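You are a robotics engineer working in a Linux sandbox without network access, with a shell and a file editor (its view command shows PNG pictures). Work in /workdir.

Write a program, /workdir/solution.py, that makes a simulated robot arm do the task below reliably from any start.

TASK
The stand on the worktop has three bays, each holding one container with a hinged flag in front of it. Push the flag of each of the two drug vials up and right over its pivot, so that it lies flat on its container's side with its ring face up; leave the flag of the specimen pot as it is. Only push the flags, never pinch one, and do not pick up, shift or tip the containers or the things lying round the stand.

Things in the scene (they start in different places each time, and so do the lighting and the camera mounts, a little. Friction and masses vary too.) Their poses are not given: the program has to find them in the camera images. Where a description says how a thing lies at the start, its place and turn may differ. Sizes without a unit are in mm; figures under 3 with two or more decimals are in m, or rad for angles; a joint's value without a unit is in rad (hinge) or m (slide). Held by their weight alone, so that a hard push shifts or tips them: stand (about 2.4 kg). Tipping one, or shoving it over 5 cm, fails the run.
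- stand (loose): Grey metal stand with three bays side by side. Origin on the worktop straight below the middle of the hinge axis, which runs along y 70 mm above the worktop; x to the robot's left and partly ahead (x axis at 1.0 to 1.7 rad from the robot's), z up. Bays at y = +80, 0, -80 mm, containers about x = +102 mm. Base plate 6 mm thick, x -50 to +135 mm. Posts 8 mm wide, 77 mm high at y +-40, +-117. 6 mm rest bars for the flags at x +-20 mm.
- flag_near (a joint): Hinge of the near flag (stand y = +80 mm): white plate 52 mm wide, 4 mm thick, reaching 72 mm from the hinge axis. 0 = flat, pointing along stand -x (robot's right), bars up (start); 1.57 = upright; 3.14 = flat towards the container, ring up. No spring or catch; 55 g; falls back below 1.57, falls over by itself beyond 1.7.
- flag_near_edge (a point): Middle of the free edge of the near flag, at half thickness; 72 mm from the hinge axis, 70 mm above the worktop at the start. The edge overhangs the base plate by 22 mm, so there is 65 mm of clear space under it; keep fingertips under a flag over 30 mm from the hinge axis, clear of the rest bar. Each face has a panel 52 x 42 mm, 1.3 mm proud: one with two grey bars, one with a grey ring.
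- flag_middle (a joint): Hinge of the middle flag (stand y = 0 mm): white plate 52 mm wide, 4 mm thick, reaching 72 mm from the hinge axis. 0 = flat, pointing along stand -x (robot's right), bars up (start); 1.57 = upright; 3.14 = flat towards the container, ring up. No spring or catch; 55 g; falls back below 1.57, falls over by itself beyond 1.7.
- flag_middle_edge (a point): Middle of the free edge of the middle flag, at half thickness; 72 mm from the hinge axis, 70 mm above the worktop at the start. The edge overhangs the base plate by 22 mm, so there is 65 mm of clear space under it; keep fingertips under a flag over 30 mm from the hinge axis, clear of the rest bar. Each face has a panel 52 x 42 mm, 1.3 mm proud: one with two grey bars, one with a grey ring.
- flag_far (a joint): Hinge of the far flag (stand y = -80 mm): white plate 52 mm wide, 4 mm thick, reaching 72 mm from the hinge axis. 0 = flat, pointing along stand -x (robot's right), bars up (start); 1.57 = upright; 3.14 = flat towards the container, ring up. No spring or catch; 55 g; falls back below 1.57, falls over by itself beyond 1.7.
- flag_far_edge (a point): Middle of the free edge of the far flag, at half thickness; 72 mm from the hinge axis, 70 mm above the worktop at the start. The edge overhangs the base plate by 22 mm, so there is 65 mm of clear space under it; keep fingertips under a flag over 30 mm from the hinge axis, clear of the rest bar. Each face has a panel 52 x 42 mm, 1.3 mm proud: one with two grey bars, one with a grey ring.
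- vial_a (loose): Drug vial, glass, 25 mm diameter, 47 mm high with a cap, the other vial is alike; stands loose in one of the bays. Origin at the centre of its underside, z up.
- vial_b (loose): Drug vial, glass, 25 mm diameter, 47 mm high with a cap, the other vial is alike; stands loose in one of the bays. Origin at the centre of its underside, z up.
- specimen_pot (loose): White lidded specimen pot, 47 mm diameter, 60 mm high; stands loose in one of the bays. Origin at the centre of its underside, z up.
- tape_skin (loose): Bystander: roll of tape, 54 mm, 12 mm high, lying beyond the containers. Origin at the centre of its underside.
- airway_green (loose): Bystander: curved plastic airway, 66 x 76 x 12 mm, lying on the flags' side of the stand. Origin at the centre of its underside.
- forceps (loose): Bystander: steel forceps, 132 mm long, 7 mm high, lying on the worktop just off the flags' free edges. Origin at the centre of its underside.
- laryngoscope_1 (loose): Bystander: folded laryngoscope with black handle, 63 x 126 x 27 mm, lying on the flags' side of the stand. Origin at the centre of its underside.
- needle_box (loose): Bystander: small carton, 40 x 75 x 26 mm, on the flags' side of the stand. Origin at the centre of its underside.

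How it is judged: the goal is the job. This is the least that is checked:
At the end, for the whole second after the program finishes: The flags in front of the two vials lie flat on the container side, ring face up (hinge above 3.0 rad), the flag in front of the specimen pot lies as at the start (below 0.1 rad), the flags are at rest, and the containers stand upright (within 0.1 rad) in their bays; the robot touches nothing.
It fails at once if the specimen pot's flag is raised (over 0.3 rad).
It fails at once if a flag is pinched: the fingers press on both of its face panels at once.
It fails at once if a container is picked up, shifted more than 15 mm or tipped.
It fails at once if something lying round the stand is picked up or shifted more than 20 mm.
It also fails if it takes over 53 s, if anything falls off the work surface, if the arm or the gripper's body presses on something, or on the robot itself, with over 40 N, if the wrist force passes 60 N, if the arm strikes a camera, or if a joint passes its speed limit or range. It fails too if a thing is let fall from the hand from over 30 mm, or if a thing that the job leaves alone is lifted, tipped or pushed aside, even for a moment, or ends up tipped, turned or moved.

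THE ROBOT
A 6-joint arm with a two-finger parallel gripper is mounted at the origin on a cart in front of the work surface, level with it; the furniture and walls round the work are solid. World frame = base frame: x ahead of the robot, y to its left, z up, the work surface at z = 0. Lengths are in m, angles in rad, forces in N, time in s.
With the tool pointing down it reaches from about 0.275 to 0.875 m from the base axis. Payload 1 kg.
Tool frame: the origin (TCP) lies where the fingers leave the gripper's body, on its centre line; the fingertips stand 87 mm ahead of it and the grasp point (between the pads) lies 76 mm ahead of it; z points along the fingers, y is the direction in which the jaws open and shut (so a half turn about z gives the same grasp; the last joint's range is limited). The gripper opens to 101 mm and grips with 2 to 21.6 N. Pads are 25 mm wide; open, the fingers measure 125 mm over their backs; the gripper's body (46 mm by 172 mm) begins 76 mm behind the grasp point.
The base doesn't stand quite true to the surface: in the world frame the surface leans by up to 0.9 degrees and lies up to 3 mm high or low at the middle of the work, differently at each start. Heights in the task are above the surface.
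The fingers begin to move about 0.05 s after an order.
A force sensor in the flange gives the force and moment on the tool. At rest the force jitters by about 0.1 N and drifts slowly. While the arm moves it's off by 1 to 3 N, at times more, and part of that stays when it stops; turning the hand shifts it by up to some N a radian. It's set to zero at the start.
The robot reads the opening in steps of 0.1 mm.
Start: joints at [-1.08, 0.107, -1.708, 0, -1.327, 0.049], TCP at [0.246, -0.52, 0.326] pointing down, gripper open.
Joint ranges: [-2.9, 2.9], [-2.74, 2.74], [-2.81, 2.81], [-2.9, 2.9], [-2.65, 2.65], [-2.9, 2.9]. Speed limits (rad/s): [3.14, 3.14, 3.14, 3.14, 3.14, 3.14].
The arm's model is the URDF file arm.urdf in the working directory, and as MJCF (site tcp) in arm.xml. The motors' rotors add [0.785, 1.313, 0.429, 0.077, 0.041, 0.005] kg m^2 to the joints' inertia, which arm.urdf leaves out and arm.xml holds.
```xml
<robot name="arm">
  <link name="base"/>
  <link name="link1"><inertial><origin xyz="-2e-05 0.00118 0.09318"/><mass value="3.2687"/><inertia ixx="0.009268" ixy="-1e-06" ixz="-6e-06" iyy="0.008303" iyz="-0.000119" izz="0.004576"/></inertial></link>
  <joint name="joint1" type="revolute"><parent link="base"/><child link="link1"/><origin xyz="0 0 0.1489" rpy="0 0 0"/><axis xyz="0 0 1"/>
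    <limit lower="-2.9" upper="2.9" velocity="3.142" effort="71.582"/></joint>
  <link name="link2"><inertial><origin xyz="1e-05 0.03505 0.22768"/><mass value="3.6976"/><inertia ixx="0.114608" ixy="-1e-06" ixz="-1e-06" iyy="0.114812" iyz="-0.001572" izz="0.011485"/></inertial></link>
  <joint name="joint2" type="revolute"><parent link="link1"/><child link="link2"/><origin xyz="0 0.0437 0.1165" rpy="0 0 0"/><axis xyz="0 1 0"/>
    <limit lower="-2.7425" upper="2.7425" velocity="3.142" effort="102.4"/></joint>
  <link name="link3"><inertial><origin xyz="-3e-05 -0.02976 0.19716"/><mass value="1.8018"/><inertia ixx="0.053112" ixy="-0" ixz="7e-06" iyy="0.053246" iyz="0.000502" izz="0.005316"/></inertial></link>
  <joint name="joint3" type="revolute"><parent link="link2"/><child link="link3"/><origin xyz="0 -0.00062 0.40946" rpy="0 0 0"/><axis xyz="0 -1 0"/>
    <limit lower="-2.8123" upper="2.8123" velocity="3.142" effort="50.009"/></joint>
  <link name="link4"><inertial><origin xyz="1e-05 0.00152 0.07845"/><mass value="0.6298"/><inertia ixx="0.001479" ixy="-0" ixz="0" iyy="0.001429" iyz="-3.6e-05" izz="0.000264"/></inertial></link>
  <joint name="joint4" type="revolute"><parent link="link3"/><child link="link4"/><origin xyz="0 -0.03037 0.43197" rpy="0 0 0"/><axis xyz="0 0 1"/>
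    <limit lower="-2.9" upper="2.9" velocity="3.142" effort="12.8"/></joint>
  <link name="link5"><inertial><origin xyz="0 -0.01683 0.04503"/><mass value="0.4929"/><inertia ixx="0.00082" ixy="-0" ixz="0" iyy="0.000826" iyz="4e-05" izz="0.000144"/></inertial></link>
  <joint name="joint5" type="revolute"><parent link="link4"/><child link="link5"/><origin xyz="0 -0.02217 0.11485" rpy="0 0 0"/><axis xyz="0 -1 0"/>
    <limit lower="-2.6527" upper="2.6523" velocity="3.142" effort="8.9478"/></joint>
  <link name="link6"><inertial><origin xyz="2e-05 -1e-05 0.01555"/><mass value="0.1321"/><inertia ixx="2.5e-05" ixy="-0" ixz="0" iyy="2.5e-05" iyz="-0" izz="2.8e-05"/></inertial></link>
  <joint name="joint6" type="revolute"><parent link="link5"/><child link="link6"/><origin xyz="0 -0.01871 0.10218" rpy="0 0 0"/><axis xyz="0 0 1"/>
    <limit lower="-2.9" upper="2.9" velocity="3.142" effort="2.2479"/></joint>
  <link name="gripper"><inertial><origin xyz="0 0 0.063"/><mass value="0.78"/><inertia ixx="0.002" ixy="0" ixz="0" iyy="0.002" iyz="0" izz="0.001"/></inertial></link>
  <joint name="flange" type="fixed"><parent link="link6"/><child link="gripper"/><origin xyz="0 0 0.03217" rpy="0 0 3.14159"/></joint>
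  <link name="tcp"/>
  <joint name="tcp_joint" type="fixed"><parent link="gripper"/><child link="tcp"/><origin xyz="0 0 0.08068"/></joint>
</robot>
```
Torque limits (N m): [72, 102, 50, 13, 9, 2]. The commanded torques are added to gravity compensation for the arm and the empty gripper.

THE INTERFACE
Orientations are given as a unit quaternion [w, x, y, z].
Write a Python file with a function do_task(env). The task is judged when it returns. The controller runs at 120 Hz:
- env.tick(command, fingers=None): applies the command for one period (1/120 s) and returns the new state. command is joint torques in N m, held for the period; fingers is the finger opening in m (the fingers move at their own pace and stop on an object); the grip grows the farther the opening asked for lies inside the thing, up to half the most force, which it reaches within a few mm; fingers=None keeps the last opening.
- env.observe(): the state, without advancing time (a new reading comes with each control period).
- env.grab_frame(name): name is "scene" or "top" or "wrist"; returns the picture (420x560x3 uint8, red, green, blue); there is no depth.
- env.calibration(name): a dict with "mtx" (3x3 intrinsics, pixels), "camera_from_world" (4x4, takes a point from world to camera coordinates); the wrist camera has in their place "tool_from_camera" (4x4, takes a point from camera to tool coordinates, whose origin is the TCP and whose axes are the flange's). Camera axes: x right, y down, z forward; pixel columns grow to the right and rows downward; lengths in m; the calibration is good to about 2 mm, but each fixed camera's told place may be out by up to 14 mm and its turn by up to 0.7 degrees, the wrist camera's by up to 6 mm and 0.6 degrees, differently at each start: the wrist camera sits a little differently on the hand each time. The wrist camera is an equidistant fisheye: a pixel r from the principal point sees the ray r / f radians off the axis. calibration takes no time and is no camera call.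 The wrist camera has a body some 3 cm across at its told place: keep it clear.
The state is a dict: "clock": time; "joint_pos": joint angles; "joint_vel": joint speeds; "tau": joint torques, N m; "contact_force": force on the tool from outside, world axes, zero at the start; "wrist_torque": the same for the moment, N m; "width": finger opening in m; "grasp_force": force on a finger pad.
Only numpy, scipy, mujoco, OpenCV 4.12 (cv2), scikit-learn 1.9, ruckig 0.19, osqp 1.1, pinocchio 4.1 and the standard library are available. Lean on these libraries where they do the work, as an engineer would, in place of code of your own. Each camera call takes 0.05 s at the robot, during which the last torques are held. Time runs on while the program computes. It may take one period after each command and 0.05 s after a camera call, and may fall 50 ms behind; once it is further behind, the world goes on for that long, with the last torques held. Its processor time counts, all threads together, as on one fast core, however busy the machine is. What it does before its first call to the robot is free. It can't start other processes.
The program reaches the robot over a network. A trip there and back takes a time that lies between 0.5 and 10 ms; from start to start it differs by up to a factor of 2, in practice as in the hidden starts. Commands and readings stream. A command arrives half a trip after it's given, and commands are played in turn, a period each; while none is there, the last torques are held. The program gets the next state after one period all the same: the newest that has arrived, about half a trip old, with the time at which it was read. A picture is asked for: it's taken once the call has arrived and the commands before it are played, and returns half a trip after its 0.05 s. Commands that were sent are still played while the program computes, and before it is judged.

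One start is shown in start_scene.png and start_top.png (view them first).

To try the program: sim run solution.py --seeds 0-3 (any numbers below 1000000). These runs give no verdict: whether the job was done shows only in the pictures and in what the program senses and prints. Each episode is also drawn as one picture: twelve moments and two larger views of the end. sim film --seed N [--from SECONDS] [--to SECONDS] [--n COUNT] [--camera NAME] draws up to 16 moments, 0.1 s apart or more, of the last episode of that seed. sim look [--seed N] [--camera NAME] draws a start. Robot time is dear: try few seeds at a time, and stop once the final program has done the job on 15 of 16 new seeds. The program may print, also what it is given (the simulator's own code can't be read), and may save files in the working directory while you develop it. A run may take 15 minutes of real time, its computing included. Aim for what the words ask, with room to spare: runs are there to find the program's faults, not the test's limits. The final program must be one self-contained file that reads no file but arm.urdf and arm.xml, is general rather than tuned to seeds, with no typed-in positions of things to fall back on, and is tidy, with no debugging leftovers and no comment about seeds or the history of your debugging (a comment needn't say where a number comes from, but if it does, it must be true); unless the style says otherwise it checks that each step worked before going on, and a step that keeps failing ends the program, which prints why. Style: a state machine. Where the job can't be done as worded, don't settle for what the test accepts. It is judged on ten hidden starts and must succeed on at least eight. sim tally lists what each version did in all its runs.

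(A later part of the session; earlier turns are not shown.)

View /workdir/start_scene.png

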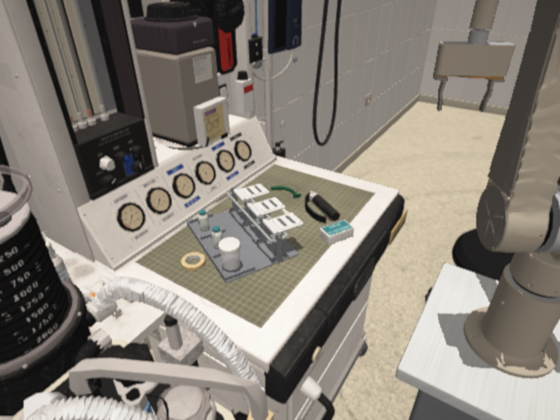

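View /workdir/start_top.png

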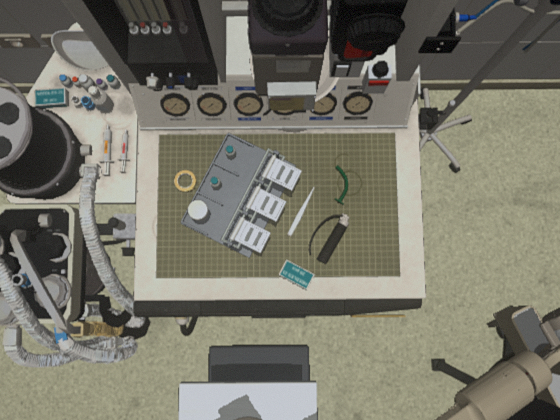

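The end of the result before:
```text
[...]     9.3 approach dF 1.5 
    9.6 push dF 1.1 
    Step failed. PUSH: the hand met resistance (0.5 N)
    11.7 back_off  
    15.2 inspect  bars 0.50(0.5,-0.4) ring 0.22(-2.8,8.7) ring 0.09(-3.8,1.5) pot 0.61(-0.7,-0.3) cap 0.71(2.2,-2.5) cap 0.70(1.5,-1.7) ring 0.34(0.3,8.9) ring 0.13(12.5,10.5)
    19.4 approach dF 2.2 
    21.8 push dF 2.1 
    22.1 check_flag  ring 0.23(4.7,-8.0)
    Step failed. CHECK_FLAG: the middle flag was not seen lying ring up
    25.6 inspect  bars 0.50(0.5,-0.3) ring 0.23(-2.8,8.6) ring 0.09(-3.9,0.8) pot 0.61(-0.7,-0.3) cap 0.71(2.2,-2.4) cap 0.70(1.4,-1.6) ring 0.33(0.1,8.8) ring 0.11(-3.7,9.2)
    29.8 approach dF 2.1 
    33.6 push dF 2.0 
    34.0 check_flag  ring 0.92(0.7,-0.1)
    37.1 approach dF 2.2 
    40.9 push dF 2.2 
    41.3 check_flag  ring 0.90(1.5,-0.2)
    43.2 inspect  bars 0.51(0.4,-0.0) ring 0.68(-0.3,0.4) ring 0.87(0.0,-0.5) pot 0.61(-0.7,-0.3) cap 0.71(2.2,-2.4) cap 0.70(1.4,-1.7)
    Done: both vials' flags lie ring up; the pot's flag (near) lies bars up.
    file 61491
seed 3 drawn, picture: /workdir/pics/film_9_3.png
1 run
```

```bash
cd /workdir; for s in $(seq 10 33); do sim look --seed $s --camera top; done | awk '{print $2}' > looks.txt; python -c "
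import cv2,numpy as np
im=[cv2.imread(f.strip())[80:320,130:440].copy() for f in open('looks.txt')]
for i,x in enumerate(im):cv2.putText(x,str(10+i),(5,25),0,.8,(0,0,255),2)
cv2.imwrite('m.png',np.vstack([np.hstack(im[i:i+6]) for i in range(0,24,6)]))"
```

View /workdir/m.png

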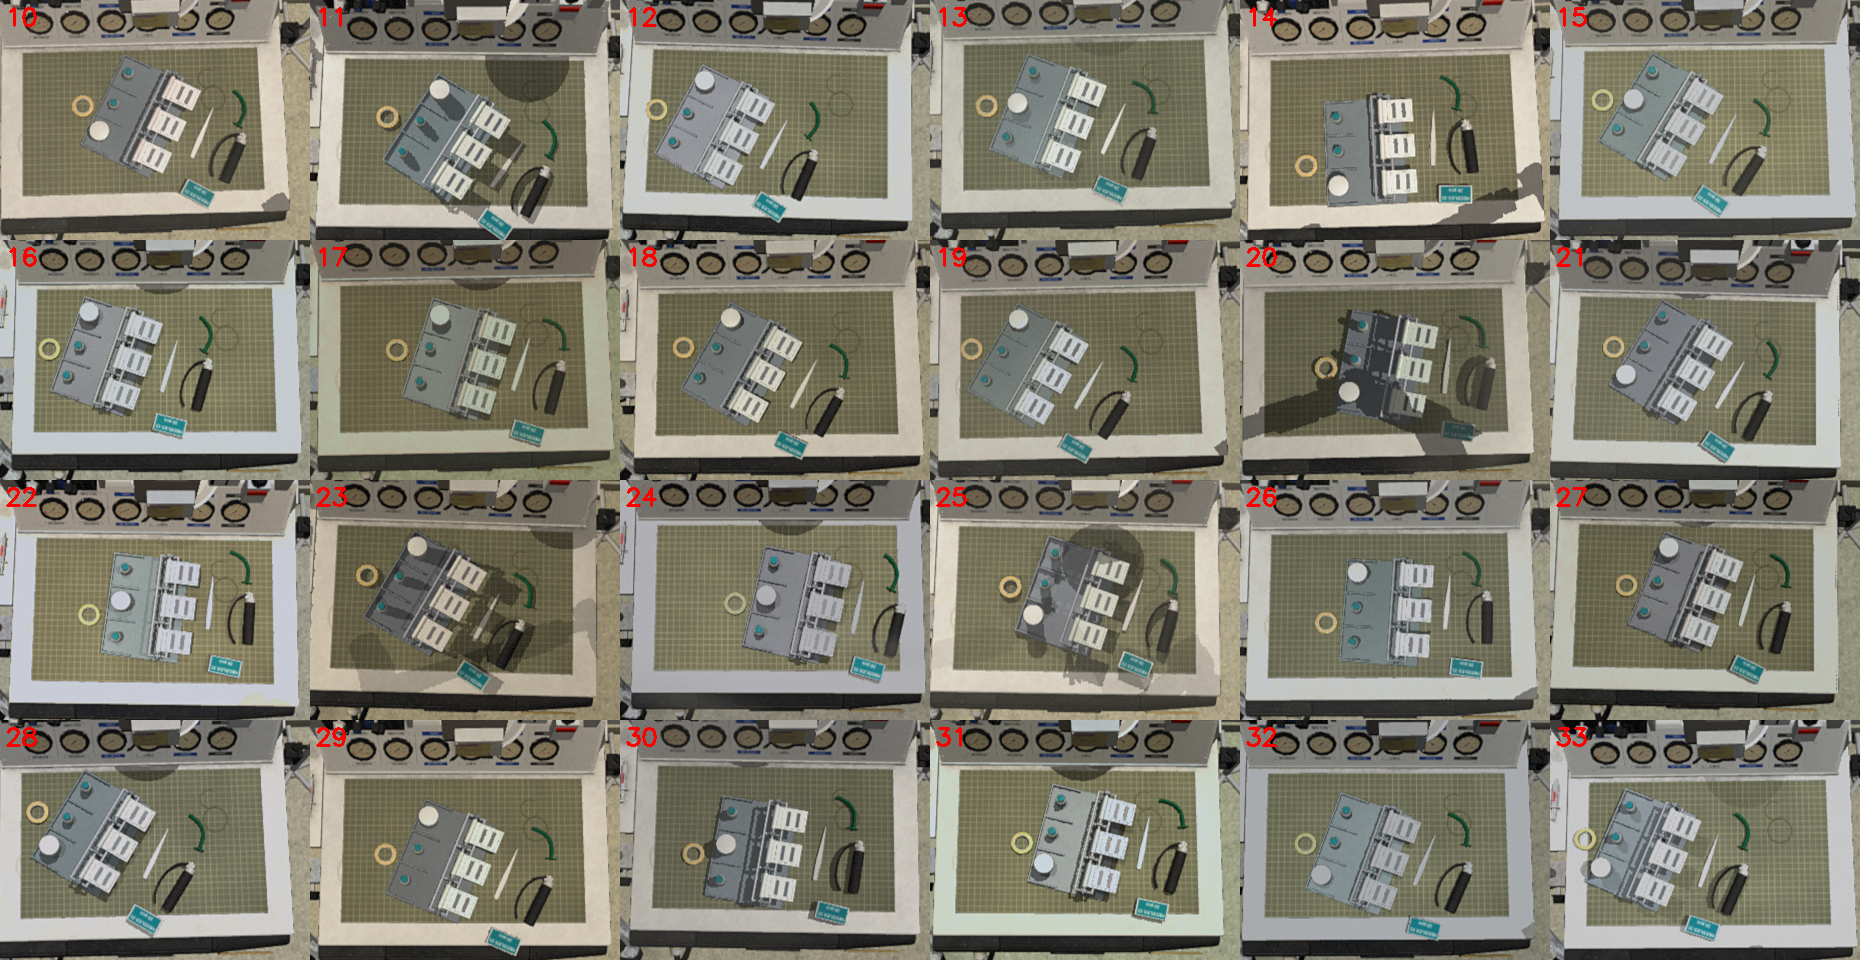

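```bash
cd /workdir; sim run dev.py --seeds 20; sim run dev.py --seeds 22-24; sim film --seed 22 --from 17 --to 20.3 --n 6 --camera top
```

```text
seed 20: ran (24.35 s, 0.1 s of it while the program computed)
  peaks (forces smoothed over 0.04 s; joint_speed as a share of its limit): {'wrist_N': 1.84, 'joint_speed': 0.36}
  printed:
    0.4 locate  0.19 0.19 0.23 0.33 0.40 0.34 0.35 0.40 0.54 0.81 0.77 0.47 0.40 0.34 0.36 0.38 0.32 0.24 0.21
    6.1 survey stand [ 0.5421 -0.1013  0.0024] yaw 1.367 rough [-0.002 -0.014] mount [-0.2 -1.4  1.4] [0.08 0.12 0.05] 0.85 bars 0.97(-1.3,1.0) bars 0.99(-0.0,0.1) bars 0.97(1.3,-0.9) 0.84 bars 0.97(-1.2,1.0) bars 0.98(-0.0,-0.0) bars 0.97(1.3,-1.1) 0.64 bars 0.89(-2.1,0.8) bars 0.86(-0.0,-0.3) bars 0.84(2.0,-1.6)
    6.1 identify  pot 0.76(-1.3,-2.4) pot 0.27(-4.2,14.9) pot 0.29(-4.1,18.5) cap 0.08(-24.5,24.5) cap 0.59(1.2,-0.8) cap 0.66(-0.1,-3.7)
    9.2 approach dF 1.8 
    13.1 push dF 1.6 
    13.4 check_flag  ring 0.90(-0.5,-0.2)
    16.6 approach dF 2.0 
    20.4 push dF 1.8 
    20.8 check_flag  ring 0.98(-0.2,-0.1)
    22.6 inspect  bars 0.98(0.2,0.1) ring 0.98(-0.1,0.0) ring 0.99(-0.1,0.1) pot 0.76(-1.5,-2.3) cap 0.57(1.1,-0.8) cap 0.65(-0.4,-4.1)
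    Done: both vials' flags lie ring up; the pot's flag (near) lies bars up.
    file 82187
seed 20 drawn, picture: /workdir/pics/film_10_20.png
1 run
seed 22: ran (24.61 s, 0.05 s of it while the program computed)
  peaks (forces smoothed over 0.04 s; joint_speed as a share of its limit): {'wrist_N': 1.85, 'joint_speed': 0.36}
  printed:
    0.4 locate  0.14 0.15 0.16 0.18 0.21 0.33 0.34 0.32 0.36 0.36 0.59 0.78 0.59 0.35 0.37 0.31 0.34 0.32 0.22
    6.1 survey stand [ 0.5661 -0.0943 -0.0018] yaw 1.463 rough [-0.003 -0.004] mount [-0.8 -1.  -0.8] [0.02 0.02 0.02] 0.78 bars 0.95(-1.1,-0.2) bars 0.97(-0.1,0.0) bars 0.96(0.9,0.5) 0.76 bars 0.83(-1.7,-0.6) bars 0.87(-0.3,0.3) bars 0.89(0.8,0.4) 0.74 bars 0.94(-0.8,-1.6) bars 0.95(-0.0,-0.7) bars 0.94(0.8,0.7)
    6.1 identify  pot 0.14(-7.7,-0.7) pot 0.61(-0.8,0.2) pot 0.14(-7.8,3.1) cap 0.69(0.6,3.3) cap 0.03(-24.5,-24.5) cap 0.69(1.1,-2.7)
    9.3 approach dF 1.8 
    13.1 push dF 1.4 
    13.5 check_flag  ring 0.95(0.8,-0.5)
    16.8 approach dF 2.0 
    20.6 push dF 1.8 
    21.0 check_flag  ring 0.95(-0.8,-0.4)
    22.9 inspect  ring 0.96(-0.0,-0.2) bars 0.87(-0.2,-0.2) ring 0.96(-0.1,0.0) cap 0.69(0.5,3.6) pot 0.60(-0.8,0.2) cap 0.69(1.2,-2.6)
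    Done: both vials' flags lie ring up; the pot's flag (middle) lies bars up.
    file 67339
seed 23: ran (24.87 s, 0.05 s of it while the program computed)
  peaks (forces smoothed over 0.04 s; joint_speed as a share of its limit): {'wrist_N': 1.71, 'joint_speed': 0.36}
  printed:
    0.4 locate  0.36 0.42 0.56 0.79 0.73 0.48 0.44 0.34 0.36 0.38 0.31 0.23 0.25 0.28 0.23 0.25 0.22 0.21 0.25
    6.5 survey stand [ 0.5578 -0.0327  0.0033] yaw 1.075 rough [ 0.002 -0.009] mount [-0.9 -3.   3.8] [ 0.17 -0.1  -0.01] 0.75 bars 0.96(-2.1,1.8) bars 0.97(-0.0,0.1) bars 0.97(2.0,-1.9) 0.76 bars 0.95(-1.8,1.7) bars 0.97(0.1,-0.0) bars 0.96(2.0,-2.2) 0.72 bars 0.93(-2.4,1.5) bars 0.96(0.1,-0.1) bars 0.93(2.5,-2.2)
    6.5 identify  pot 0.20(-14.7,-2.9) pot 0.19(-11.3,7.0) pot 0.66(-0.4,-0.9) cap 0.67(1.4,3.3) cap 0.69(1.8,-0.3) cap 0.09(17.9,24.5)
    9.6 approach dF 1.4 
    13.5 push dF 1.9 
    13.8 check_flag  ring 0.96(-0.9,0.4)
    17.0 approach dF 2.2 
    20.8 push dF 1.6 
    21.2 check_flag  ring 0.96(-0.1,0.3)
    23.2 inspect  ring 0.98(-0.0,-0.1) ring 0.98(-0.1,-0.0) bars 0.98(-0.1,-0.3) cap 0.67(1.3,3.2) cap 0.68(1.5,-0.5) pot 0.67(-0.6,-1.1)
    Done: both vials' flags lie ring up; the pot's flag (far) lies bars up.
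    file 99311
seed 24: ran (24.45 s, 0.05 s of it while the program computed)
  peaks (forces smoothed over 0.04 s; joint_speed as a share of its limit): {'wrist_N': 1.91, 'joint_speed': 0.36}
  printed:
    0.4 locate  0.18 0.19 0.19 0.31 0.35 0.33 0.35 0.38 0.55 0.74 0.63 0.43 0.39 0.37 0.41 0.39 0.32 0.25 0.22
    6.0 survey stand [ 0.5383 -0.1484 -0.0007] yaw 1.357 rough [-0.011  0.018] mount [3.8 3.4 0.5] [-0.24  0.28  0.09] 0.73 bars 0.86(-0.7,0.2) bars 0.91(-0.2,0.7) bars 0.89(0.2,1.0) 0.73 bars 0.92(-0.9,-0.2) bars 0.90(-0.2,0.1) bars 0.91(0.4,0.7) 0.72 bars 0.90(-1.0,0.4) bars 0.90(0.0,-0.2) bars 0.88(1.1,-1.1)
    6.0 identify  pot 0.13(-5.9,-0.0) pot 0.65(1.9,1.4) pot 0.10(10.2,-6.2) cap 0.75(1.1,1.9) cap 0.01(-24.5,-24.5) cap 0.75(2.3,-4.7)
    9.2 approach dF 1.4 
    13.0 push dF 1.6 
    13.4 check_flag  ring 0.88(1.6,-0.4)
    16.7 approach dF 2.1 
    20.5 push dF 2.4 
    20.9 check_flag  ring 0.88(2.0,-0.6)
    22.7 inspect  ring 0.87(-0.3,0.1) bars 0.83(-0.0,0.4) ring 0.90(-0.4,-0.1) cap 0.75(1.2,2.0) pot 0.62(2.0,1.7) cap 0.74(2.7,-4.5)
    Done: both vials' flags lie ring up; the pot's flag (middle) lies bars up.
    file 36899
seed 22 drawn, picture: /workdir/pics/film_13_22.png
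seed 23 drawn, picture: /workdir/pics/film_13_23.png
seed 24 drawn, picture: /workdir/pics/film_13_24.png
3 run
picture: /workdir/pics/part_2_22.png
```

View /workdir/pics/part_2_22.png

```bash
cd /workdir; cat solution.py
```

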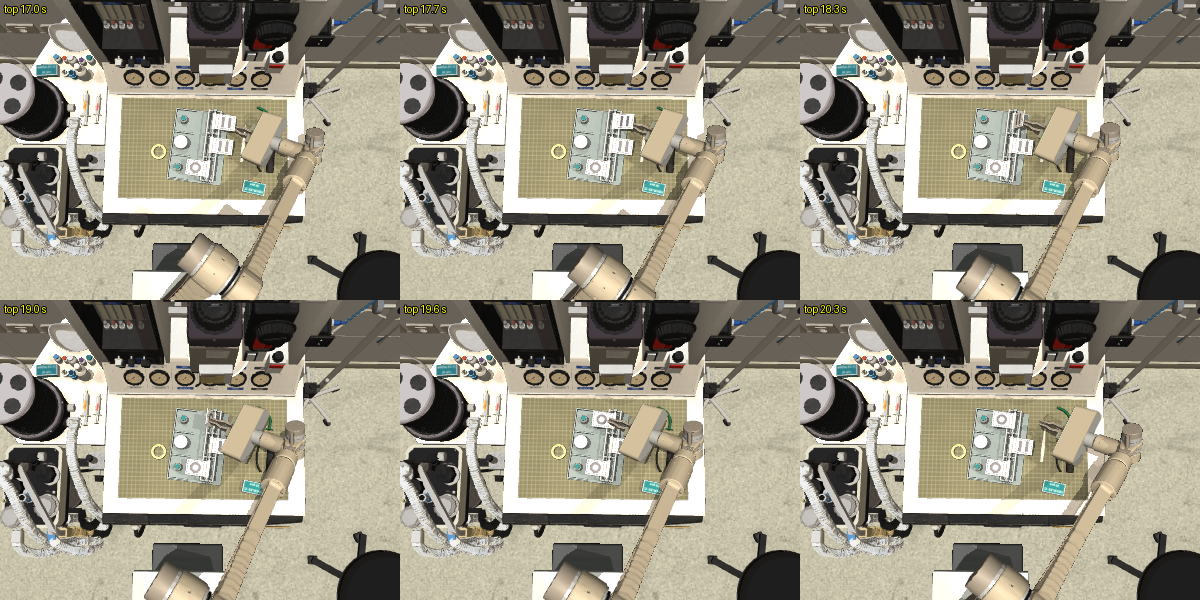

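```text
"""Turn over the flags of the two drug vials and leave the specimen pot's flag alone.

The top camera finds the stand roughly. Three wrist views then fix its pose (together with the
wrist camera's mounting error) and tell the vials from the pot. The shut fingers, held slanting,
slide under a flag's free edge and follow an arc round the hinge until the flag falls over.
`Job` is the state machine that runs these steps and checks each one.
"""
from collections import namedtuple
from enum import Enum, auto
from itertools import cycle

import cv2
import mujoco
import numpy as np
from ruckig import InputParameter, Ruckig, Trajectory
from scipy.interpolate import CubicSpline
from scipy.optimize import least_squares
from scipy.spatial.transform import Rotation

cv2.setNumThreads(1)

# Stand geometry, in the stand's frame (m, rad).
BAYS = {"near": 0.080, "middle": 0.0, "far": -0.080}
STAND_YAWS = np.arange(0.9, 1.81, 0.05)
HINGE_Z = 0.070
FLAG_LENGTH, FLAG_WIDTH = 0.072, 0.052
PANEL_X, PANEL_Z = 0.041, 0.0733        # centre of a flat flag's upper panel
BAR_OFFSET, BAR_SIZE = 0.011, (0.008, 0.034)
RING_RADII = (0.010, 0.017)
CONTAINER_X = 0.102
POT_RADIUS, POT_HEIGHT = 0.0235, 0.060
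VIAL_HEIGHT = 0.047

# The push. Its points are places of the nose, the upper edge of the shut fingertips.
NOSE_IN_TOOL = np.array([0.0125, 0.0, 0.087])
PUSH_TILT = 1.0                         # fingers' angle from the vertical
PUSH_RADIUS = 0.055
PUSH_END_ANGLE = 2.05                   # well past the angle at which a flag falls by itself
ENTRY_X, ENTRY_Z, UNDER_Z, HOVER_Z = -0.093, 0.062, 0.047, 0.150
# The hand trails towards the robot, which keeps its wide body off the machine behind the stand.
# The skew is limited so that the body's other end stays off the neighbouring flags.
PUSH_HEADING, MAX_SKEW, PUSH_SIDE_OFFSET = 1.1, 0.35, 0.007

# Checks.
LOOK_TURNS = (0.0, -0.6, -0.3)          # a repeated look turns the hand, which moves its shadow
MIN_STAND_SCORE = 0.50
MIN_PANEL_SCORE = 0.40
MIN_POT_SCORE = 0.33
MIN_CAP_SCORE = 0.25
MAX_FIT_ERROR = 0.003
MAX_PANEL_OFFSET = 0.004
MAX_CONTAINER_SHIFT = 0.008
MAX_PUSH_FORCE = 7.0
MAX_TRACKING_ERROR = 0.015
MAX_ATTEMPTS = 3
LAST_APPROACH_TIME = 39.0
LAST_STEP_TIME = 49.0

DT = 1 / 120


class StepFailed(Exception):
    """A step did not have its intended result."""


def transform(position, rotvec=(0.0, 0.0, 0.0)):
    pose = np.eye(4)
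    pose[:3, :3] = Rotation.from_rotvec(rotvec).as_matrix()
    pose[:3, 3] = position
    return pose


def apply(pose, points):
    return np.asarray(points) @ pose[:3, :3].T + pose[:3, 3]


def yaw_of(pose):
    return np.arctan2(pose[1, 0], pose[0, 0])


def tool_pose(nose, heading, tilt):
    """Pose with the nose at `nose`, the fingers tilted towards `heading`, the camera on that side."""
    rotation = Rotation.from_euler("ZYX", [heading, -tilt, np.pi])
    return transform(nose - rotation.apply(NOSE_IN_TOOL), rotation.as_rotvec())


# ---------------------------------------------------------------------------------------- motion

def time_profile(start, goal, speed, acceleration, jerk):
    """Jerk-limited rest-to-rest (position, velocity, acceleration) samples, one per period."""
    n = len(start)
    request = InputParameter(n)
    request.current_position, request.target_position = list(start), list(goal)
    request.max_velocity = [speed] * n
    request.max_acceleration = [acceleration] * n
    request.max_jerk = [jerk] * n
    trajectory = Trajectory(n)
    Ruckig(n).calculate(request, trajectory)
    for t in np.arange(DT, trajectory.duration + DT, DT):
        yield np.array(trajectory.at_time(min(t, trajectory.duration)))


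class Arm:
    """Kinematics and computed-torque control. The fingers are kept shut throughout."""

    BANDWIDTH = np.array([12.0, 12.0, 12.0, 18.0, 18.0, 28.0])
    FRICTION = np.array([0.7, 0.85, 0.7, 0.11, 0.08, 0.05])

    def __init__(self, env):
        self.model = mujoco.MjModel.from_xml_path("arm.xml")
        self.model.opt.gravity[:] = 0       # the robot compensates gravity itself
        self.model.opt.disableflags |= mujoco.mjtDisableBit.mjDSBL_CONSTRAINT
        self.data = mujoco.MjData(self.model)
        self.env = env
        self.state = env.observe()
        self.target = np.array(self.state["joint_pos"])
        self.integral = np.zeros(6)
        self.force = np.zeros(3)

    def forward(self, q):
        self.data.qpos[:] = q
        mujoco.mj_kinematics(self.model, self.data)
        pose = np.eye(4)
        pose[:3, :3] = self.data.site("tcp").xmat.reshape(3, 3)
        pose[:3, 3] = self.data.site("tcp").xpos
        return pose

    def inverse(self, pose, guess):
        q, jacobian = guess.copy(), np.zeros((6, 6))
        for _ in range(60):
            now = self.forward(q)
            turn = Rotation.from_matrix(pose[:3, :3] @ now[:3, :3].T).as_rotvec()
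            error = np.r_[pose[:3, 3] - now[:3, 3], turn]
            if np.abs(error).max() < 1e-6:
                if np.all(np.abs(q) < self.model.jnt_range[:, 1] - 0.1):
                    return q
                break
            mujoco.mj_comPos(self.model, self.data)
            mujoco.mj_jacSite(self.model, self.data, jacobian[:3], jacobian[3:], 0)
            step = np.linalg.solve(jacobian.T @ jacobian + 1e-5 * np.eye(6), jacobian.T @ error)
            q += step * min(1.0, 0.3 / np.abs(step).max())
        raise StepFailed("the pose is out of the arm's reach")

    def pose(self):
        return self.forward(self.state["joint_pos"])

    def tracking_error(self):
        return np.linalg.norm(apply(self.pose(), NOSE_IN_TOOL)
                              - apply(self.forward(self.target), NOSE_IN_TOOL))

    def track(self, q, velocity, acceleration):
        w = self.BANDWIDTH
        error = q - self.state["joint_pos"]
        self.integral = np.clip(self.integral + error * DT, -0.01, 0.01)
        self.data.qpos[:], self.data.qvel[:] = q, velocity
        self.data.qacc[:] = (acceleration + 1.6 * w * (velocity - self.state["joint_vel"])
                             + w ** 2 * error + 0.15 * w ** 3 * self.integral)
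        mujoco.mj_inverse(self.model, self.data)
        torque = self.data.qfrc_inverse + self.FRICTION * np.tanh(velocity / 0.01)
        self.state = self.env.tick(torque, 0.0)
        self.target = q
        self.force += 0.15 * (self.state["contact_force"] - self.force)

    def hold(self, seconds=DT):
        for _ in range(round(seconds / DT)):
            self.track(self.target, np.zeros(6), np.zeros(6))

    def move_to(self, pose):
        """Joint-space move, for free space."""
        for sample in time_profile(self.target, self.inverse(pose, self.target), 1.1, 2.5, 10.0):
            self.track(*sample)
        self.hold(0.25)
        if self.tracking_error() > MAX_TRACKING_ERROR:
            raise StepFailed("the arm did not arrive")

    def follow(self, points, speed, guarded=True):
        """Take the nose through world `points` without turning the hand; if guarded, stop on contact."""
        pose = self.forward(self.target)
        corners = np.vstack([apply(pose, NOSE_IN_TOOL), points])
        along = np.r_[0, np.cumsum(np.linalg.norm(np.diff(corners, axis=0), axis=1))]
        if along[-1] < 0.001:
            return
        knots = np.linspace(0, along[-1], 3 + int(along[-1] / 0.012))
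        joints = [self.target]
        for nose in np.column_stack([np.interp(knots[1:], along, c) for c in corners.T]):
            pose[:3, 3] = nose - pose[:3, :3] @ NOSE_IN_TOOL
            joints.append(self.inverse(pose, joints[-1]))
        path = CubicSpline(knots, joints)
        baseline = self.force.copy()
        for (s,), (v,), (a,) in time_profile([0.0], [along[-1]], speed, 0.5, 3.0):
            self.track(path(s), path(s, 1) * v, path(s, 1) * a + path(s, 2) * v * v)
            force = np.linalg.norm(self.force - baseline)
            if guarded and (force > MAX_PUSH_FORCE or self.tracking_error() > MAX_TRACKING_ERROR):
                self.target = np.array(self.state["joint_pos"])
                self.hold(0.2)
                raise StepFailed(f"the hand met resistance ({force:.1f} N)")


# ---------------------------------------------------------------------------------------- vision

Match = namedtuple("Match", "score point")


def grid(half_x, half_y, step):
    nx, ny = round(half_x / step), round(half_y / step)
    return np.meshgrid(np.arange(-nx, nx + 1) * step, np.arange(-ny, ny + 1) * step)


def edge_field(grey):
    """Gradient of log brightness with its size levelled off, so that light and shade matter little."""
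    log = cv2.GaussianBlur(np.log(np.float32(grey) + 10), (0, 0), 1.0)
    gradient = np.dstack([cv2.Sobel(log, cv2.CV_32F, 1, 0), cv2.Sobel(log, cv2.CV_32F, 0, 1)]) / 8
    return gradient / (np.linalg.norm(gradient, axis=2, keepdims=True) + 0.05)


class Pattern:
    """A flat light-and-dark figure; `is_light(x, y)` draws it round its own centre."""

    def __init__(self, is_light, half_size, step):
        self.half_size, self.step = np.array(half_size), step
        x, y = grid(*half_size, step)
        subpixels = np.linspace(-0.375, 0.375, 4) * step
        cover = np.mean([is_light(x + i, y + j) for i in subpixels for j in subpixels], axis=0)
        self.edges = edge_field(90 + 120 * cover)


def in_bars(x, y):
    return (np.abs(np.abs(x) - BAR_OFFSET) < BAR_SIZE[0] / 2) & (np.abs(y) < BAR_SIZE[1] / 2)


def in_ring(x, y):
    return (np.hypot(x, y) > RING_RADII[0]) & (np.hypot(x, y) < RING_RADII[1])


def in_flag_row(x, y):
    plate = (x > PANEL_X - FLAG_LENGTH) & (x < PANEL_X)
    return np.any([plate & (np.abs(y - bay) < FLAG_WIDTH / 2) & ~in_bars(x, y - bay)
                   for bay in BAYS.values()], axis=0)


FLAG_ROW = Pattern(in_flag_row, (0.038, 0.114), 0.002)
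BARS = Pattern(lambda x, y: ~in_bars(x, y), (0.020, 0.021), 0.001)
RING = Pattern(lambda x, y: ~in_ring(x, y), (0.021, 0.021), 0.001)
POT_LID = Pattern(lambda x, y: np.hypot(x, y) < POT_RADIUS, (0.027, 0.027), 0.001)


class View:
    """One picture with the pose of the camera that took it."""

    def __init__(self, arm, name):
        calibration = arm.env.calibration(name)
        self.intrinsics = np.array(calibration["mtx"])
        self.fisheye = name == "wrist"
        if self.fisheye:
            self.told_pose = arm.pose() @ calibration["tool_from_camera"]
        else:
            self.told_pose = np.linalg.inv(calibration["camera_from_world"])
        self.image = arm.env.grab_frame(name)
        arm.hold()

    def patch(self, frame, centre, half_size, step, mount):
        """The picture laid on the xy plane of `frame` round `centre`; `mount` corrects the camera's pose."""
        x, y = grid(*half_size, step)
        to_camera = np.linalg.inv(self.told_pose @ mount) @ frame @ transform(centre)
        px, py, pz = (row[0] * x + row[1] * y + row[3] for row in to_camera[:3])
        if self.fisheye:
            off_axis = np.hypot(px, py) + 1e-12
            scale = np.arctan2(off_axis, pz) / off_axis
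        else:
            scale = 1 / pz
        k = self.intrinsics
        return cv2.remap(self.image, np.float32(k[0, 0] * scale * px + k[0, 2]),
                         np.float32(k[1, 1] * scale * py + k[1, 2]), cv2.INTER_LINEAR,
                         borderMode=cv2.BORDER_REPLICATE)

    def find(self, pattern, frame, centre, reach, mount):
        """Best match of `pattern` within `reach` of `centre`, in the coordinates of `frame`."""
        patch = self.patch(frame, centre, pattern.half_size + reach, pattern.step, mount)
        edges = edge_field(cv2.cvtColor(patch, cv2.COLOR_RGB2GRAY))
        return best_match(cv2.matchTemplate(edges, pattern.edges, cv2.TM_CCORR_NORMED), centre, pattern.step)

    def find_cap(self, frame, centre, reach, mount):
        """The spot within `reach` of `centre` that is most teal compared with the grey round it."""
        patch = self.patch(frame, centre, (reach, reach), 0.001, mount)
        red, green, blue = cv2.split(np.log(np.float32(patch) + 5))
        teal = (green + blue) / 2 - red
        return best_match(cv2.GaussianBlur(teal - np.median(teal), (0, 0), 4.0), centre, 0.001)


def best_match(scores, centre, step):
    """Peak of a score map centred on `centre`, refined to a fraction of a cell."""
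    _, score, _, peak = cv2.minMaxLoc(scores)
    near = cv2.getRectSubPix(scores, (3, 3), peak)
    shift = [(a - c) / min(2 * (a - 2 * b + c), -1e-9) for a, b, c in (near[1], near[:, 1])]
    offset = (np.add(peak, shift) - (np.array(scores.shape[::-1]) - 1) / 2) * step
    return Match(score, np.add(centre, [*offset, 0.0]))


def bars_centre(bay):
    return np.array([-PANEL_X, BAYS[bay], PANEL_Z])


def ring_centre(bay):
    return np.array([PANEL_X, BAYS[bay], PANEL_Z])


def fit_stand(sightings, guess):
    """Stand pose, wrist camera mounting error and worst miss from (camera pose, ray, stand point) triples."""
    # Expected spread of the stand's offset and turn from the guess, then of the camera's from its told pose.
    spread = np.repeat([0.03, 0.0025, 0.007, 0.1, 0.003, 0.005], [2, 1, 2, 1, 3, 3])

    def unpack(x):
        x = x * spread
        return guess @ transform(x[:3], x[3:6]), transform(x[6:9], x[9:])

    cameras, rays, points = (np.array(column) for column in zip(*sightings))

    def misses(x):
        stand, mount = unpack(x)
        seen = np.linalg.inv(cameras @ mount) @ stand
        return np.cross(np.einsum("nij,nj->ni", seen[:, :3, :3], points) + seen[:, :3, 3], rays)

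    fit = least_squares(lambda x: np.r_[misses(x).ravel() / 0.0007, x], np.zeros(12), max_nfev=15)
    return *unpack(fit.x), np.linalg.norm(misses(fit.x), axis=1).max()


# --------------------------------------------------------------------------------- state machine

class State(Enum):
    LOCATE = auto()
    SURVEY = auto()
    IDENTIFY = auto()
    APPROACH = auto()
    PUSH = auto()
    CHECK_FLAG = auto()
    BACK_OFF = auto()
    INSPECT = auto()
    DONE = auto()
    FAILED = auto()


class Job:
    """Each state's method returns the next state or raises StepFailed."""

    def __init__(self, env):
        self.arm = Arm(env)
        self.rough_stand = self.stand = None
        self.mount = np.eye(4)
        self.survey_turns = cycle(LOOK_TURNS)
        self.overview = None
        self.pot_bay = None
        self.containers = {}        # bay -> where the top of its container was first seen
        self.to_do = []             # bays whose flags are still to be turned

    def run(self):
        steps = {                   # state: (its method, the state after a failure)
            State.LOCATE: (self.locate, State.LOCATE),
            State.SURVEY: (self.survey, State.SURVEY),
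            State.IDENTIFY: (self.identify, State.SURVEY),
            State.APPROACH: (self.approach, State.BACK_OFF),
            State.PUSH: (self.push, State.BACK_OFF),
            State.CHECK_FLAG: (self.check_flag, State.INSPECT),
            State.BACK_OFF: (self.back_off, State.FAILED),
            State.INSPECT: (self.inspect, State.FAILED),
        }
        failures = dict.fromkeys(steps, 0)
        state, reason = State.LOCATE, ""
        while state in steps:
            step, recovery = steps[state]
            deadline = LAST_APPROACH_TIME if state is State.APPROACH else LAST_STEP_TIME
            if state is not State.BACK_OFF and max(failures.values()) >= MAX_ATTEMPTS:
                state = State.FAILED
            elif self.arm.state["clock"] > deadline:
                state, reason = State.FAILED, f"{state.name}: no time left"
            else:
                try:
                    state = step()
                except StepFailed as error:
                    failures[state] += 1
                    reason = f"{state.name}: {error}"
                    print(f"Step failed. {reason}")
                    state = recovery
        self.arm.hold(0.3)
        if state is State.DONE:
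            print(f"Done: both vials' flags lie ring up; the pot's flag ({self.pot_bay}) lies bars up.")
        else:
            print(f"Gave up. {reason}")

    # Poses and looks.

    def push_point(self, x, z):
        return apply(self.stand, [x, BAYS[self.to_do[0]] + PUSH_SIDE_OFFSET, z])

    def push_heading(self):
        yaw = yaw_of(self.stand)
        return yaw - np.clip(yaw - PUSH_HEADING, 0.0, MAX_SKEW)

    def look_from(self, nose, heading, tilt):
        self.arm.move_to(tool_pose(nose, heading, tilt))
        return View(self.arm, "wrist")

    def look_down(self, turn):
        """A view from above, `turn` off the stand's x axis, with the fingers clear of the flags."""
        heading = yaw_of(self.stand) + turn
        behind = 0.04 * np.array([np.cos(heading), np.sin(heading), 0.0])
        return self.look_from(apply(self.stand, [0.02, 0.0, 0.29]) - behind, heading, 0.0)

    def shows(self, view, pattern, centre):
        """Whether a panel lies flat at `centre`; a raised one appears displaced."""
        match = view.find(pattern, self.stand, centre, 0.012, self.mount)
        return match.score > MIN_PANEL_SCORE and np.linalg.norm(match.point - centre) < MAX_PANEL_OFFSET

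    def find_pot(self, view, bay):
        return view.find(POT_LID, self.stand, [CONTAINER_X, BAYS[bay], POT_HEIGHT], 0.018, self.mount)

    def find_vial(self, view, bay):
        return view.find_cap(self.stand, [CONTAINER_X, BAYS[bay], VIAL_HEIGHT], 0.024, self.mount)

    def container_stands(self, view, bay):
        if bay == self.pot_bay:
            match, least = self.find_pot(view, bay), MIN_POT_SCORE
        else:
            match, least = self.find_vial(view, bay), MIN_CAP_SCORE
        return match.score > least and np.linalg.norm(match.point - self.containers[bay]) < MAX_CONTAINER_SHIFT

    def flag_is_right(self, view, bay):
        if bay == self.pot_bay:
            return self.shows(view, BARS, bars_centre(bay))
        return self.shows(view, RING, ring_centre(bay))

    def sight_flags(self, view):
        """Find the row of flags, then each flag's bars within it, as sightings for `fit_stand`."""
        row = view.find(FLAG_ROW, self.stand, bars_centre("middle"), 0.044, self.mount)
        to_camera = np.linalg.inv(view.told_pose @ self.mount) @ self.stand
        sightings = []
        for bay, y in BAYS.items():
            bars = view.find(BARS, self.stand, row.point + [0.0, y, 0.0], 0.008, self.mount)
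            if bars.score > MIN_PANEL_SCORE:
                ray = apply(to_camera, bars.point)
                sightings.append((view.told_pose, ray / np.linalg.norm(ray), bars_centre(bay)))
        self.arm.hold()
        if len(sightings) < 2:
            raise StepFailed("fewer than two flags seen in a wrist view")
        return sightings

    # States.

    def locate(self):
        """Search the top picture, over the arm's reach, for the row of three flags."""
        self.arm.hold(0.1)
        view = View(self.arm, "top")
        candidates = []
        for yaw in STAND_YAWS:
            frame = transform([0.575, 0.0, 0.0], [0.0, 0.0, yaw])
            match = view.find(FLAG_ROW, frame, [0.0, 0.0, PANEL_Z], np.array([0.32, 0.2]), self.mount)
            candidates.append((match.score, frame @ transform(match.point - bars_centre("middle"))))
            self.arm.hold()
        score, self.rough_stand = max(candidates, key=lambda candidate: candidate[0])
        if score < MIN_STAND_SCORE:
            raise StepFailed(f"no stand in the top picture (score {score:.2f})")
        return State.SURVEY

    def survey(self):
        """Fix the stand's pose from the flags' bars, seen with the hand turned three ways."""
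        self.stand, self.mount = self.rough_stand, np.eye(4)
        turn = next(self.survey_turns)
        across = self.look_down(turn - 1.2)
        self.overview = self.look_down(turn)
        slanted = self.look_from(apply(self.stand, [-0.125, 0.0, 0.16]), self.push_heading() + turn / 3, 0.8)
        sightings = [s for view in (across, self.overview, slanted) for s in self.sight_flags(view)]
        self.stand, self.mount, miss = fit_stand(sightings, self.rough_stand)
        if miss > MAX_FIT_ERROR:
            raise StepFailed(f"the wrist views disagree by {miss * 1000:.1f} mm")
        return State.IDENTIFY

    def identify(self):
        """The pot has a wide lid and no colour; each vial has a small teal cap."""
        lids = {bay: self.find_pot(self.overview, bay) for bay in BAYS}
        caps = {bay: self.find_vial(self.overview, bay) for bay in BAYS}
        pot_bay = max(BAYS, key=lambda bay: lids[bay].score)
        vial_bays = [bay for bay in BAYS if caps[bay].score > MIN_CAP_SCORE]
        if lids[pot_bay].score < MIN_POT_SCORE or set(vial_bays) != set(BAYS) - {pot_bay}:
            raise StepFailed("could not tell two vials from one pot")
        self.pot_bay, self.to_do = pot_bay, vial_bays
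        self.containers = {bay: (lids if bay == pot_bay else caps)[bay].point for bay in BAYS}
        return State.APPROACH

    def approach(self):
        """Come down in front of the flag and slide the fingertips under its free edge."""
        self.arm.move_to(tool_pose(self.push_point(ENTRY_X, HOVER_Z), self.push_heading(), PUSH_TILT))
        if self.arm.state["width"] > 0.003:
            raise StepFailed("the fingers are not shut")
        self.arm.follow([self.push_point(ENTRY_X, ENTRY_Z)], 0.12)
        self.arm.follow([self.push_point(-PUSH_RADIUS, UNDER_Z)], 0.07)
        return State.PUSH

    def push(self):
        """Rise under the flag, follow it round the hinge and draw back."""
        angles = np.linspace(0.0, PUSH_END_ANGLE, 40)
        self.arm.follow([self.push_point(-PUSH_RADIUS * np.cos(a), HINGE_Z + PUSH_RADIUS * np.sin(a))
                         for a in angles], 0.06)
        self.arm.follow([self.push_point(ENTRY_X, HOVER_Z)], 0.15)
        return State.CHECK_FLAG

    def check_flag(self):
        self.arm.hold(0.3)
        if not self.flag_is_right(View(self.arm, "wrist"), self.to_do[0]):
            raise StepFailed(f"the {self.to_do[0]} flag was not seen lying ring up")
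        self.to_do.pop(0)
        return State.APPROACH if self.to_do else State.INSPECT

    def back_off(self):
        """Draw straight back from the hinge, then rise."""
        z = apply(np.linalg.inv(self.stand) @ self.arm.forward(self.arm.target), NOSE_IN_TOOL)[2]
        self.arm.follow([self.push_point(ENTRY_X, max(z, ENTRY_Z))], 0.06, guarded=False)
        self.arm.follow([self.push_point(ENTRY_X, HOVER_Z)], 0.12, guarded=False)
        return State.INSPECT

    def inspect(self):
        """Look the whole stand over from above; go back to any vial's flag that is not turned."""
        flags, containers = list(BAYS), list(BAYS)      # those not yet seen to be right
        for turn in LOOK_TURNS[:2]:
            view = self.look_down(turn)
            flags = [bay for bay in flags if not self.flag_is_right(view, bay)]
            containers = [bay for bay in containers if not self.container_stands(view, bay)]
            if not flags and not containers:
                break
        if containers:
            raise StepFailed(f"the {containers[0]} container was not seen where it stood")
        if self.pot_bay in flags:
            raise StepFailed("the pot's flag was not seen lying as at the start")
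        self.to_do = flags
        return State.APPROACH if self.to_do else State.DONE


def do_task(env):
    Job(env).run()
```

```bash
cd /workdir; sim run solution.py --seeds 5000-5007
```

```text
seed 5000: ran (25.16 s, 0.1 s of it while the program computed)
  peaks (forces smoothed over 0.04 s; joint_speed as a share of its limit): {'wrist_N': 1.7, 'joint_speed': 0.36}
  printed:
    Done: both vials' flags lie ring up; the pot's flag (far) lies bars up.
seed 5001: ran (24.75 s, 0.1 s of it while the program computed)
  peaks (forces smoothed over 0.04 s; joint_speed as a share of its limit): {'wrist_N': 1.7, 'joint_speed': 0.36}
  printed:
    Done: both vials' flags lie ring up; the pot's flag (middle) lies bars up.
seed 5002: ran (25.05 s, 0.05 s of it while the program computed)
  peaks (forces smoothed over 0.04 s; joint_speed as a share of its limit): {'wrist_N': 1.7, 'joint_speed': 0.36}
  printed:
    Done: both vials' flags lie ring up; the pot's flag (middle) lies bars up.
seed 5003: ran (24.35 s)
  peaks (forces smoothed over 0.04 s; joint_speed as a share of its limit): {'wrist_N': 1.76, 'joint_speed': 0.36}
  printed:
    Done: both vials' flags lie ring up; the pot's flag (far) lies bars up.
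seed 5004: ran (24.06 s, 0.05 s of it while the program computed)
  peaks (forces smoothed over 0.04 s; joint_speed as a share of its limit): {'wrist_N': 1.92, 'joint_speed': 0.36}
  printed:
    Done: both vials' flags lie ring up; the pot's flag (near) lies bars up.
seed 5005: ran (24.71 s, 0.1 s of it while the program computed)
  peaks (forces smoothed over 0.04 s; joint_speed as a share of its limit): {'wrist_N': 1.76, 'joint_speed': 0.36}
  printed:
    Done: both vials' flags lie ring up; the pot's flag (far) lies bars up.
seed 5006: ran (24.19 s, 0.1 s of it while the program computed)
  peaks (forces smoothed over 0.04 s; joint_speed as a share of its limit): {'wrist_N': 1.89, 'joint_speed': 0.36}
  printed:
    Done: both vials' flags lie ring up; the pot's flag (near) lies bars up.
seed 5007: ran (24.38 s, 0.1 s of it while the program computed)
  peaks (forces smoothed over 0.04 s; joint_speed as a share of its limit): {'wrist_N': 1.78, 'joint_speed': 0.36}
  printed:
    Done: both vials' flags lie ring up; the pot's flag (far) lies bars up.
seed 5000 drawn, picture: /workdir/pics/film_21_5000.png
seed 5001 drawn, picture: /workdir/pics/film_21_5001.png
seed 5002 drawn, picture: /workdir/pics/film_21_5002.png
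seed 5003 drawn, picture: /workdir/pics/film_21_5003.png
seed 5004 drawn, picture: /workdir/pics/film_21_5004.png
seed 5005 drawn, picture: /workdir/pics/film_21_5005.png
seed 5006 drawn, picture: /workdir/pics/film_21_5006.png
seed 5007 drawn, picture: /workdir/pics/film_21_5007.png
8 run
```

```bash
cd /workdir; sim run solution.py --seeds 5008-5015 | grep -v drawn; python -c "
import cv2,numpy as np,glob
o=[]
for s in range(5000,5016):
    x=cv2.imread(glob.glob(f'pics/film_*_{s}.png')[0])[675:1000,90:520].copy();cv2.putText(x,str(s),(5,25),0,.8,(0,0,255),2);o.append(x)
cv2.imwrite('m.png',np.vstack([np.hstack(o[i:i+4]) for i in range(0,16,4)]))"; sim tally
```

View /workdir/m.png

```text
seed 5008: ran (24.56 s, 0.1 s of it while the program computed)
  peaks (forces smoothed over 0.04 s; joint_speed as a share of its limit): {'wrist_N': 1.75, 'joint_speed': 0.36}
  printed:
    Done: both vials' flags lie ring up; the pot's flag (middle) lies bars up.
seed 5009: ran (24.54 s, 0.1 s of it while the program computed)
  peaks (forces smoothed over 0.04 s; joint_speed as a share of its limit): {'wrist_N': 1.7, 'joint_speed': 0.36}
  printed:
    Done: both vials' flags lie ring up; the pot's flag (near) lies bars up.
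seed 5010: ran (24.54 s, 0.05 s of it while the program computed)
  peaks (forces smoothed over 0.04 s; joint_speed as a share of its limit): {'wrist_N': 1.87, 'joint_speed': 0.36}
  printed:
    Done: both vials' flags lie ring up; the pot's flag (middle) lies bars up.
seed 5011: ran (24.67 s, 0.05 s of it while the program computed)
  peaks (forces smoothed over 0.04 s; joint_speed as a share of its limit): {'wrist_N': 1.8, 'joint_speed': 0.36}
  printed:
    Done: both vials' flags lie ring up; the pot's flag (middle) lies bars up.
seed 5012: ran (24.72 s, 0.05 s of it while the program computed)
  peaks (forces smoothed over 0.04 s; joint_speed as a share of its limit): {'wrist_N': 1.72, 'joint_speed': 0.36}
  printed:
    Done: both vials' flags lie ring up; the pot's flag (far) lies bars up.
seed 5013: ran (24.57 s, 0.05 s of it while the program computed)
  peaks (forces smoothed over 0.04 s; joint_speed as a share of its limit): {'wrist_N': 1.74, 'joint_speed': 0.36}
  printed:
    Done: both vials' flags lie ring up; the pot's flag (near) lies bars up.
seed 5014: ran (24.58 s, 0.1 s of it while the program computed)
  peaks (forces smoothed over 0.04 s; joint_speed as a share of its limit): {'wrist_N': 1.78, 'joint_speed': 0.36}
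  printed:
    Done: both vials' flags lie ring up; the pot's flag (far) lies bars up.
seed 5015: ran (24.53 s, 0.1 s of it while the program computed)
  peaks (forces smoothed over 0.04 s; joint_speed as a share of its limit): {'wrist_N': 1.91, 'joint_speed': 0.36}
  printed:
    Done: both vials' flags lie ring up; the pot's flag (middle) lies bars up.
8 run
version 1, probe.py: 2 runs, on seeds 0-1; peak wrist force 2 N, highest fall 0 mm, largest shift of a thing to be left alone 0 mm
version 2, probe.py: 1 runs, on seeds 0; peak wrist force 2 N, highest fall 0 mm, largest shift of a thing to be left alone 0 mm
version 3, dev.py: 1 runs, on seeds 0; peak wrist force 2 N, highest fall 0 mm, largest shift of a thing to be left alone 0 mm
version 4, dev.py: 3 runs, on seeds 1-2,4; peak wrist force 2 N, highest fall 0 mm, largest shift of a thing to be left alone 0 mm
version 5, devf.py: 1 runs, on seeds 3; peak wrist force 2 N, highest fall 0 mm, largest shift of a thing to be left alone 0 mm
version 6, devf.py: 1 runs, on seeds 3; peak wrist force 2 N, highest fall 0 mm, largest shift of a thing to be left alone 0 mm
version 7, dev.py: 4 runs, on seeds 20,22-24; peak wrist force 2 N, highest fall 0 mm, largest shift of a thing to be left alone 0 mm
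version 8, solution.py as it stands: 16 runs, on seeds 5000-5015; peak wrist force 2 N, highest fall 0 mm, largest shift of a thing to be left alone 0 mm
```

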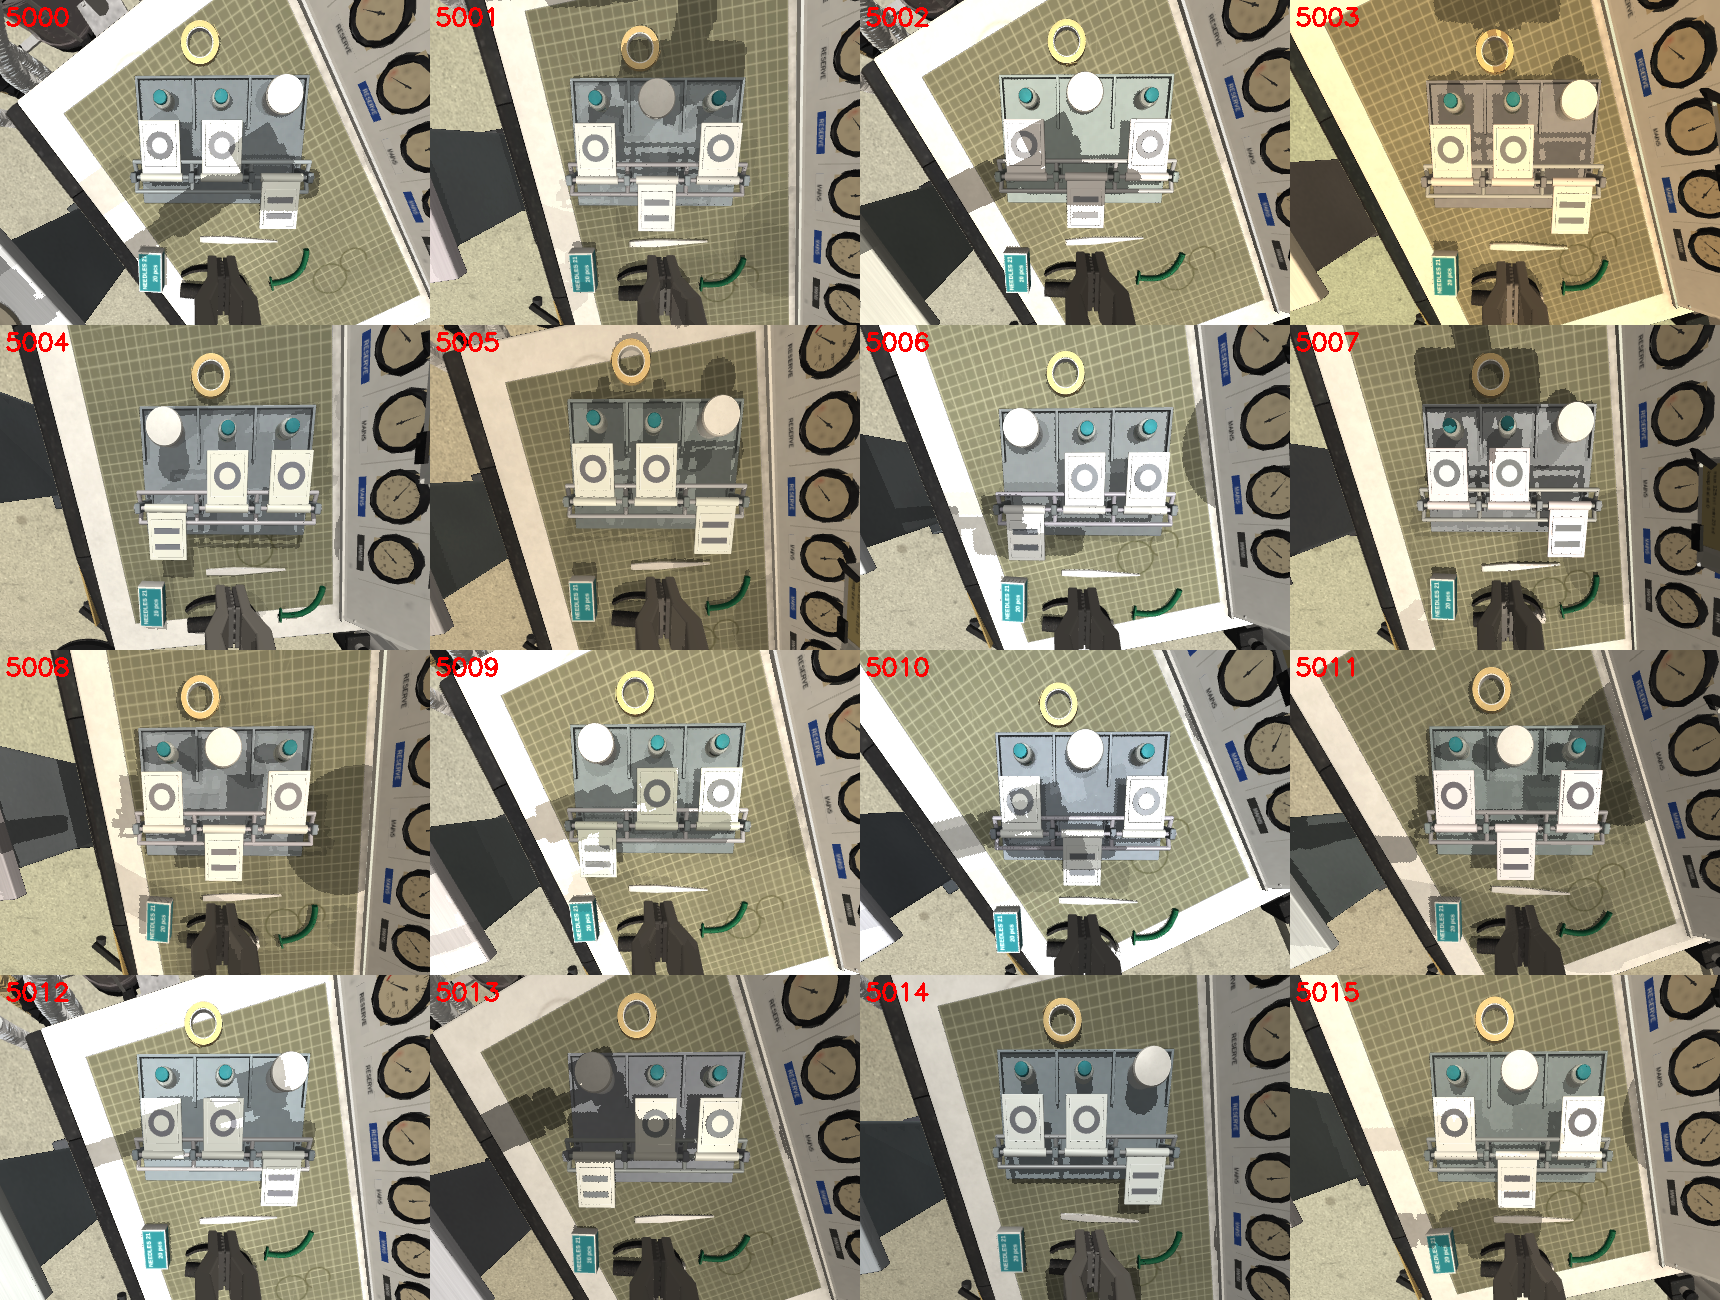

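```bash
cd /workdir; rm -rf probe.py geo.py an*.py pl.py tail.py fault.py dev.py devf.py data looks.txt m.png v.png top_big.png scene_big.png __pycache__; ls
```

```text
arm.urdf
arm.xml
pics
solution.py
start_scene.png
start_top.png
```

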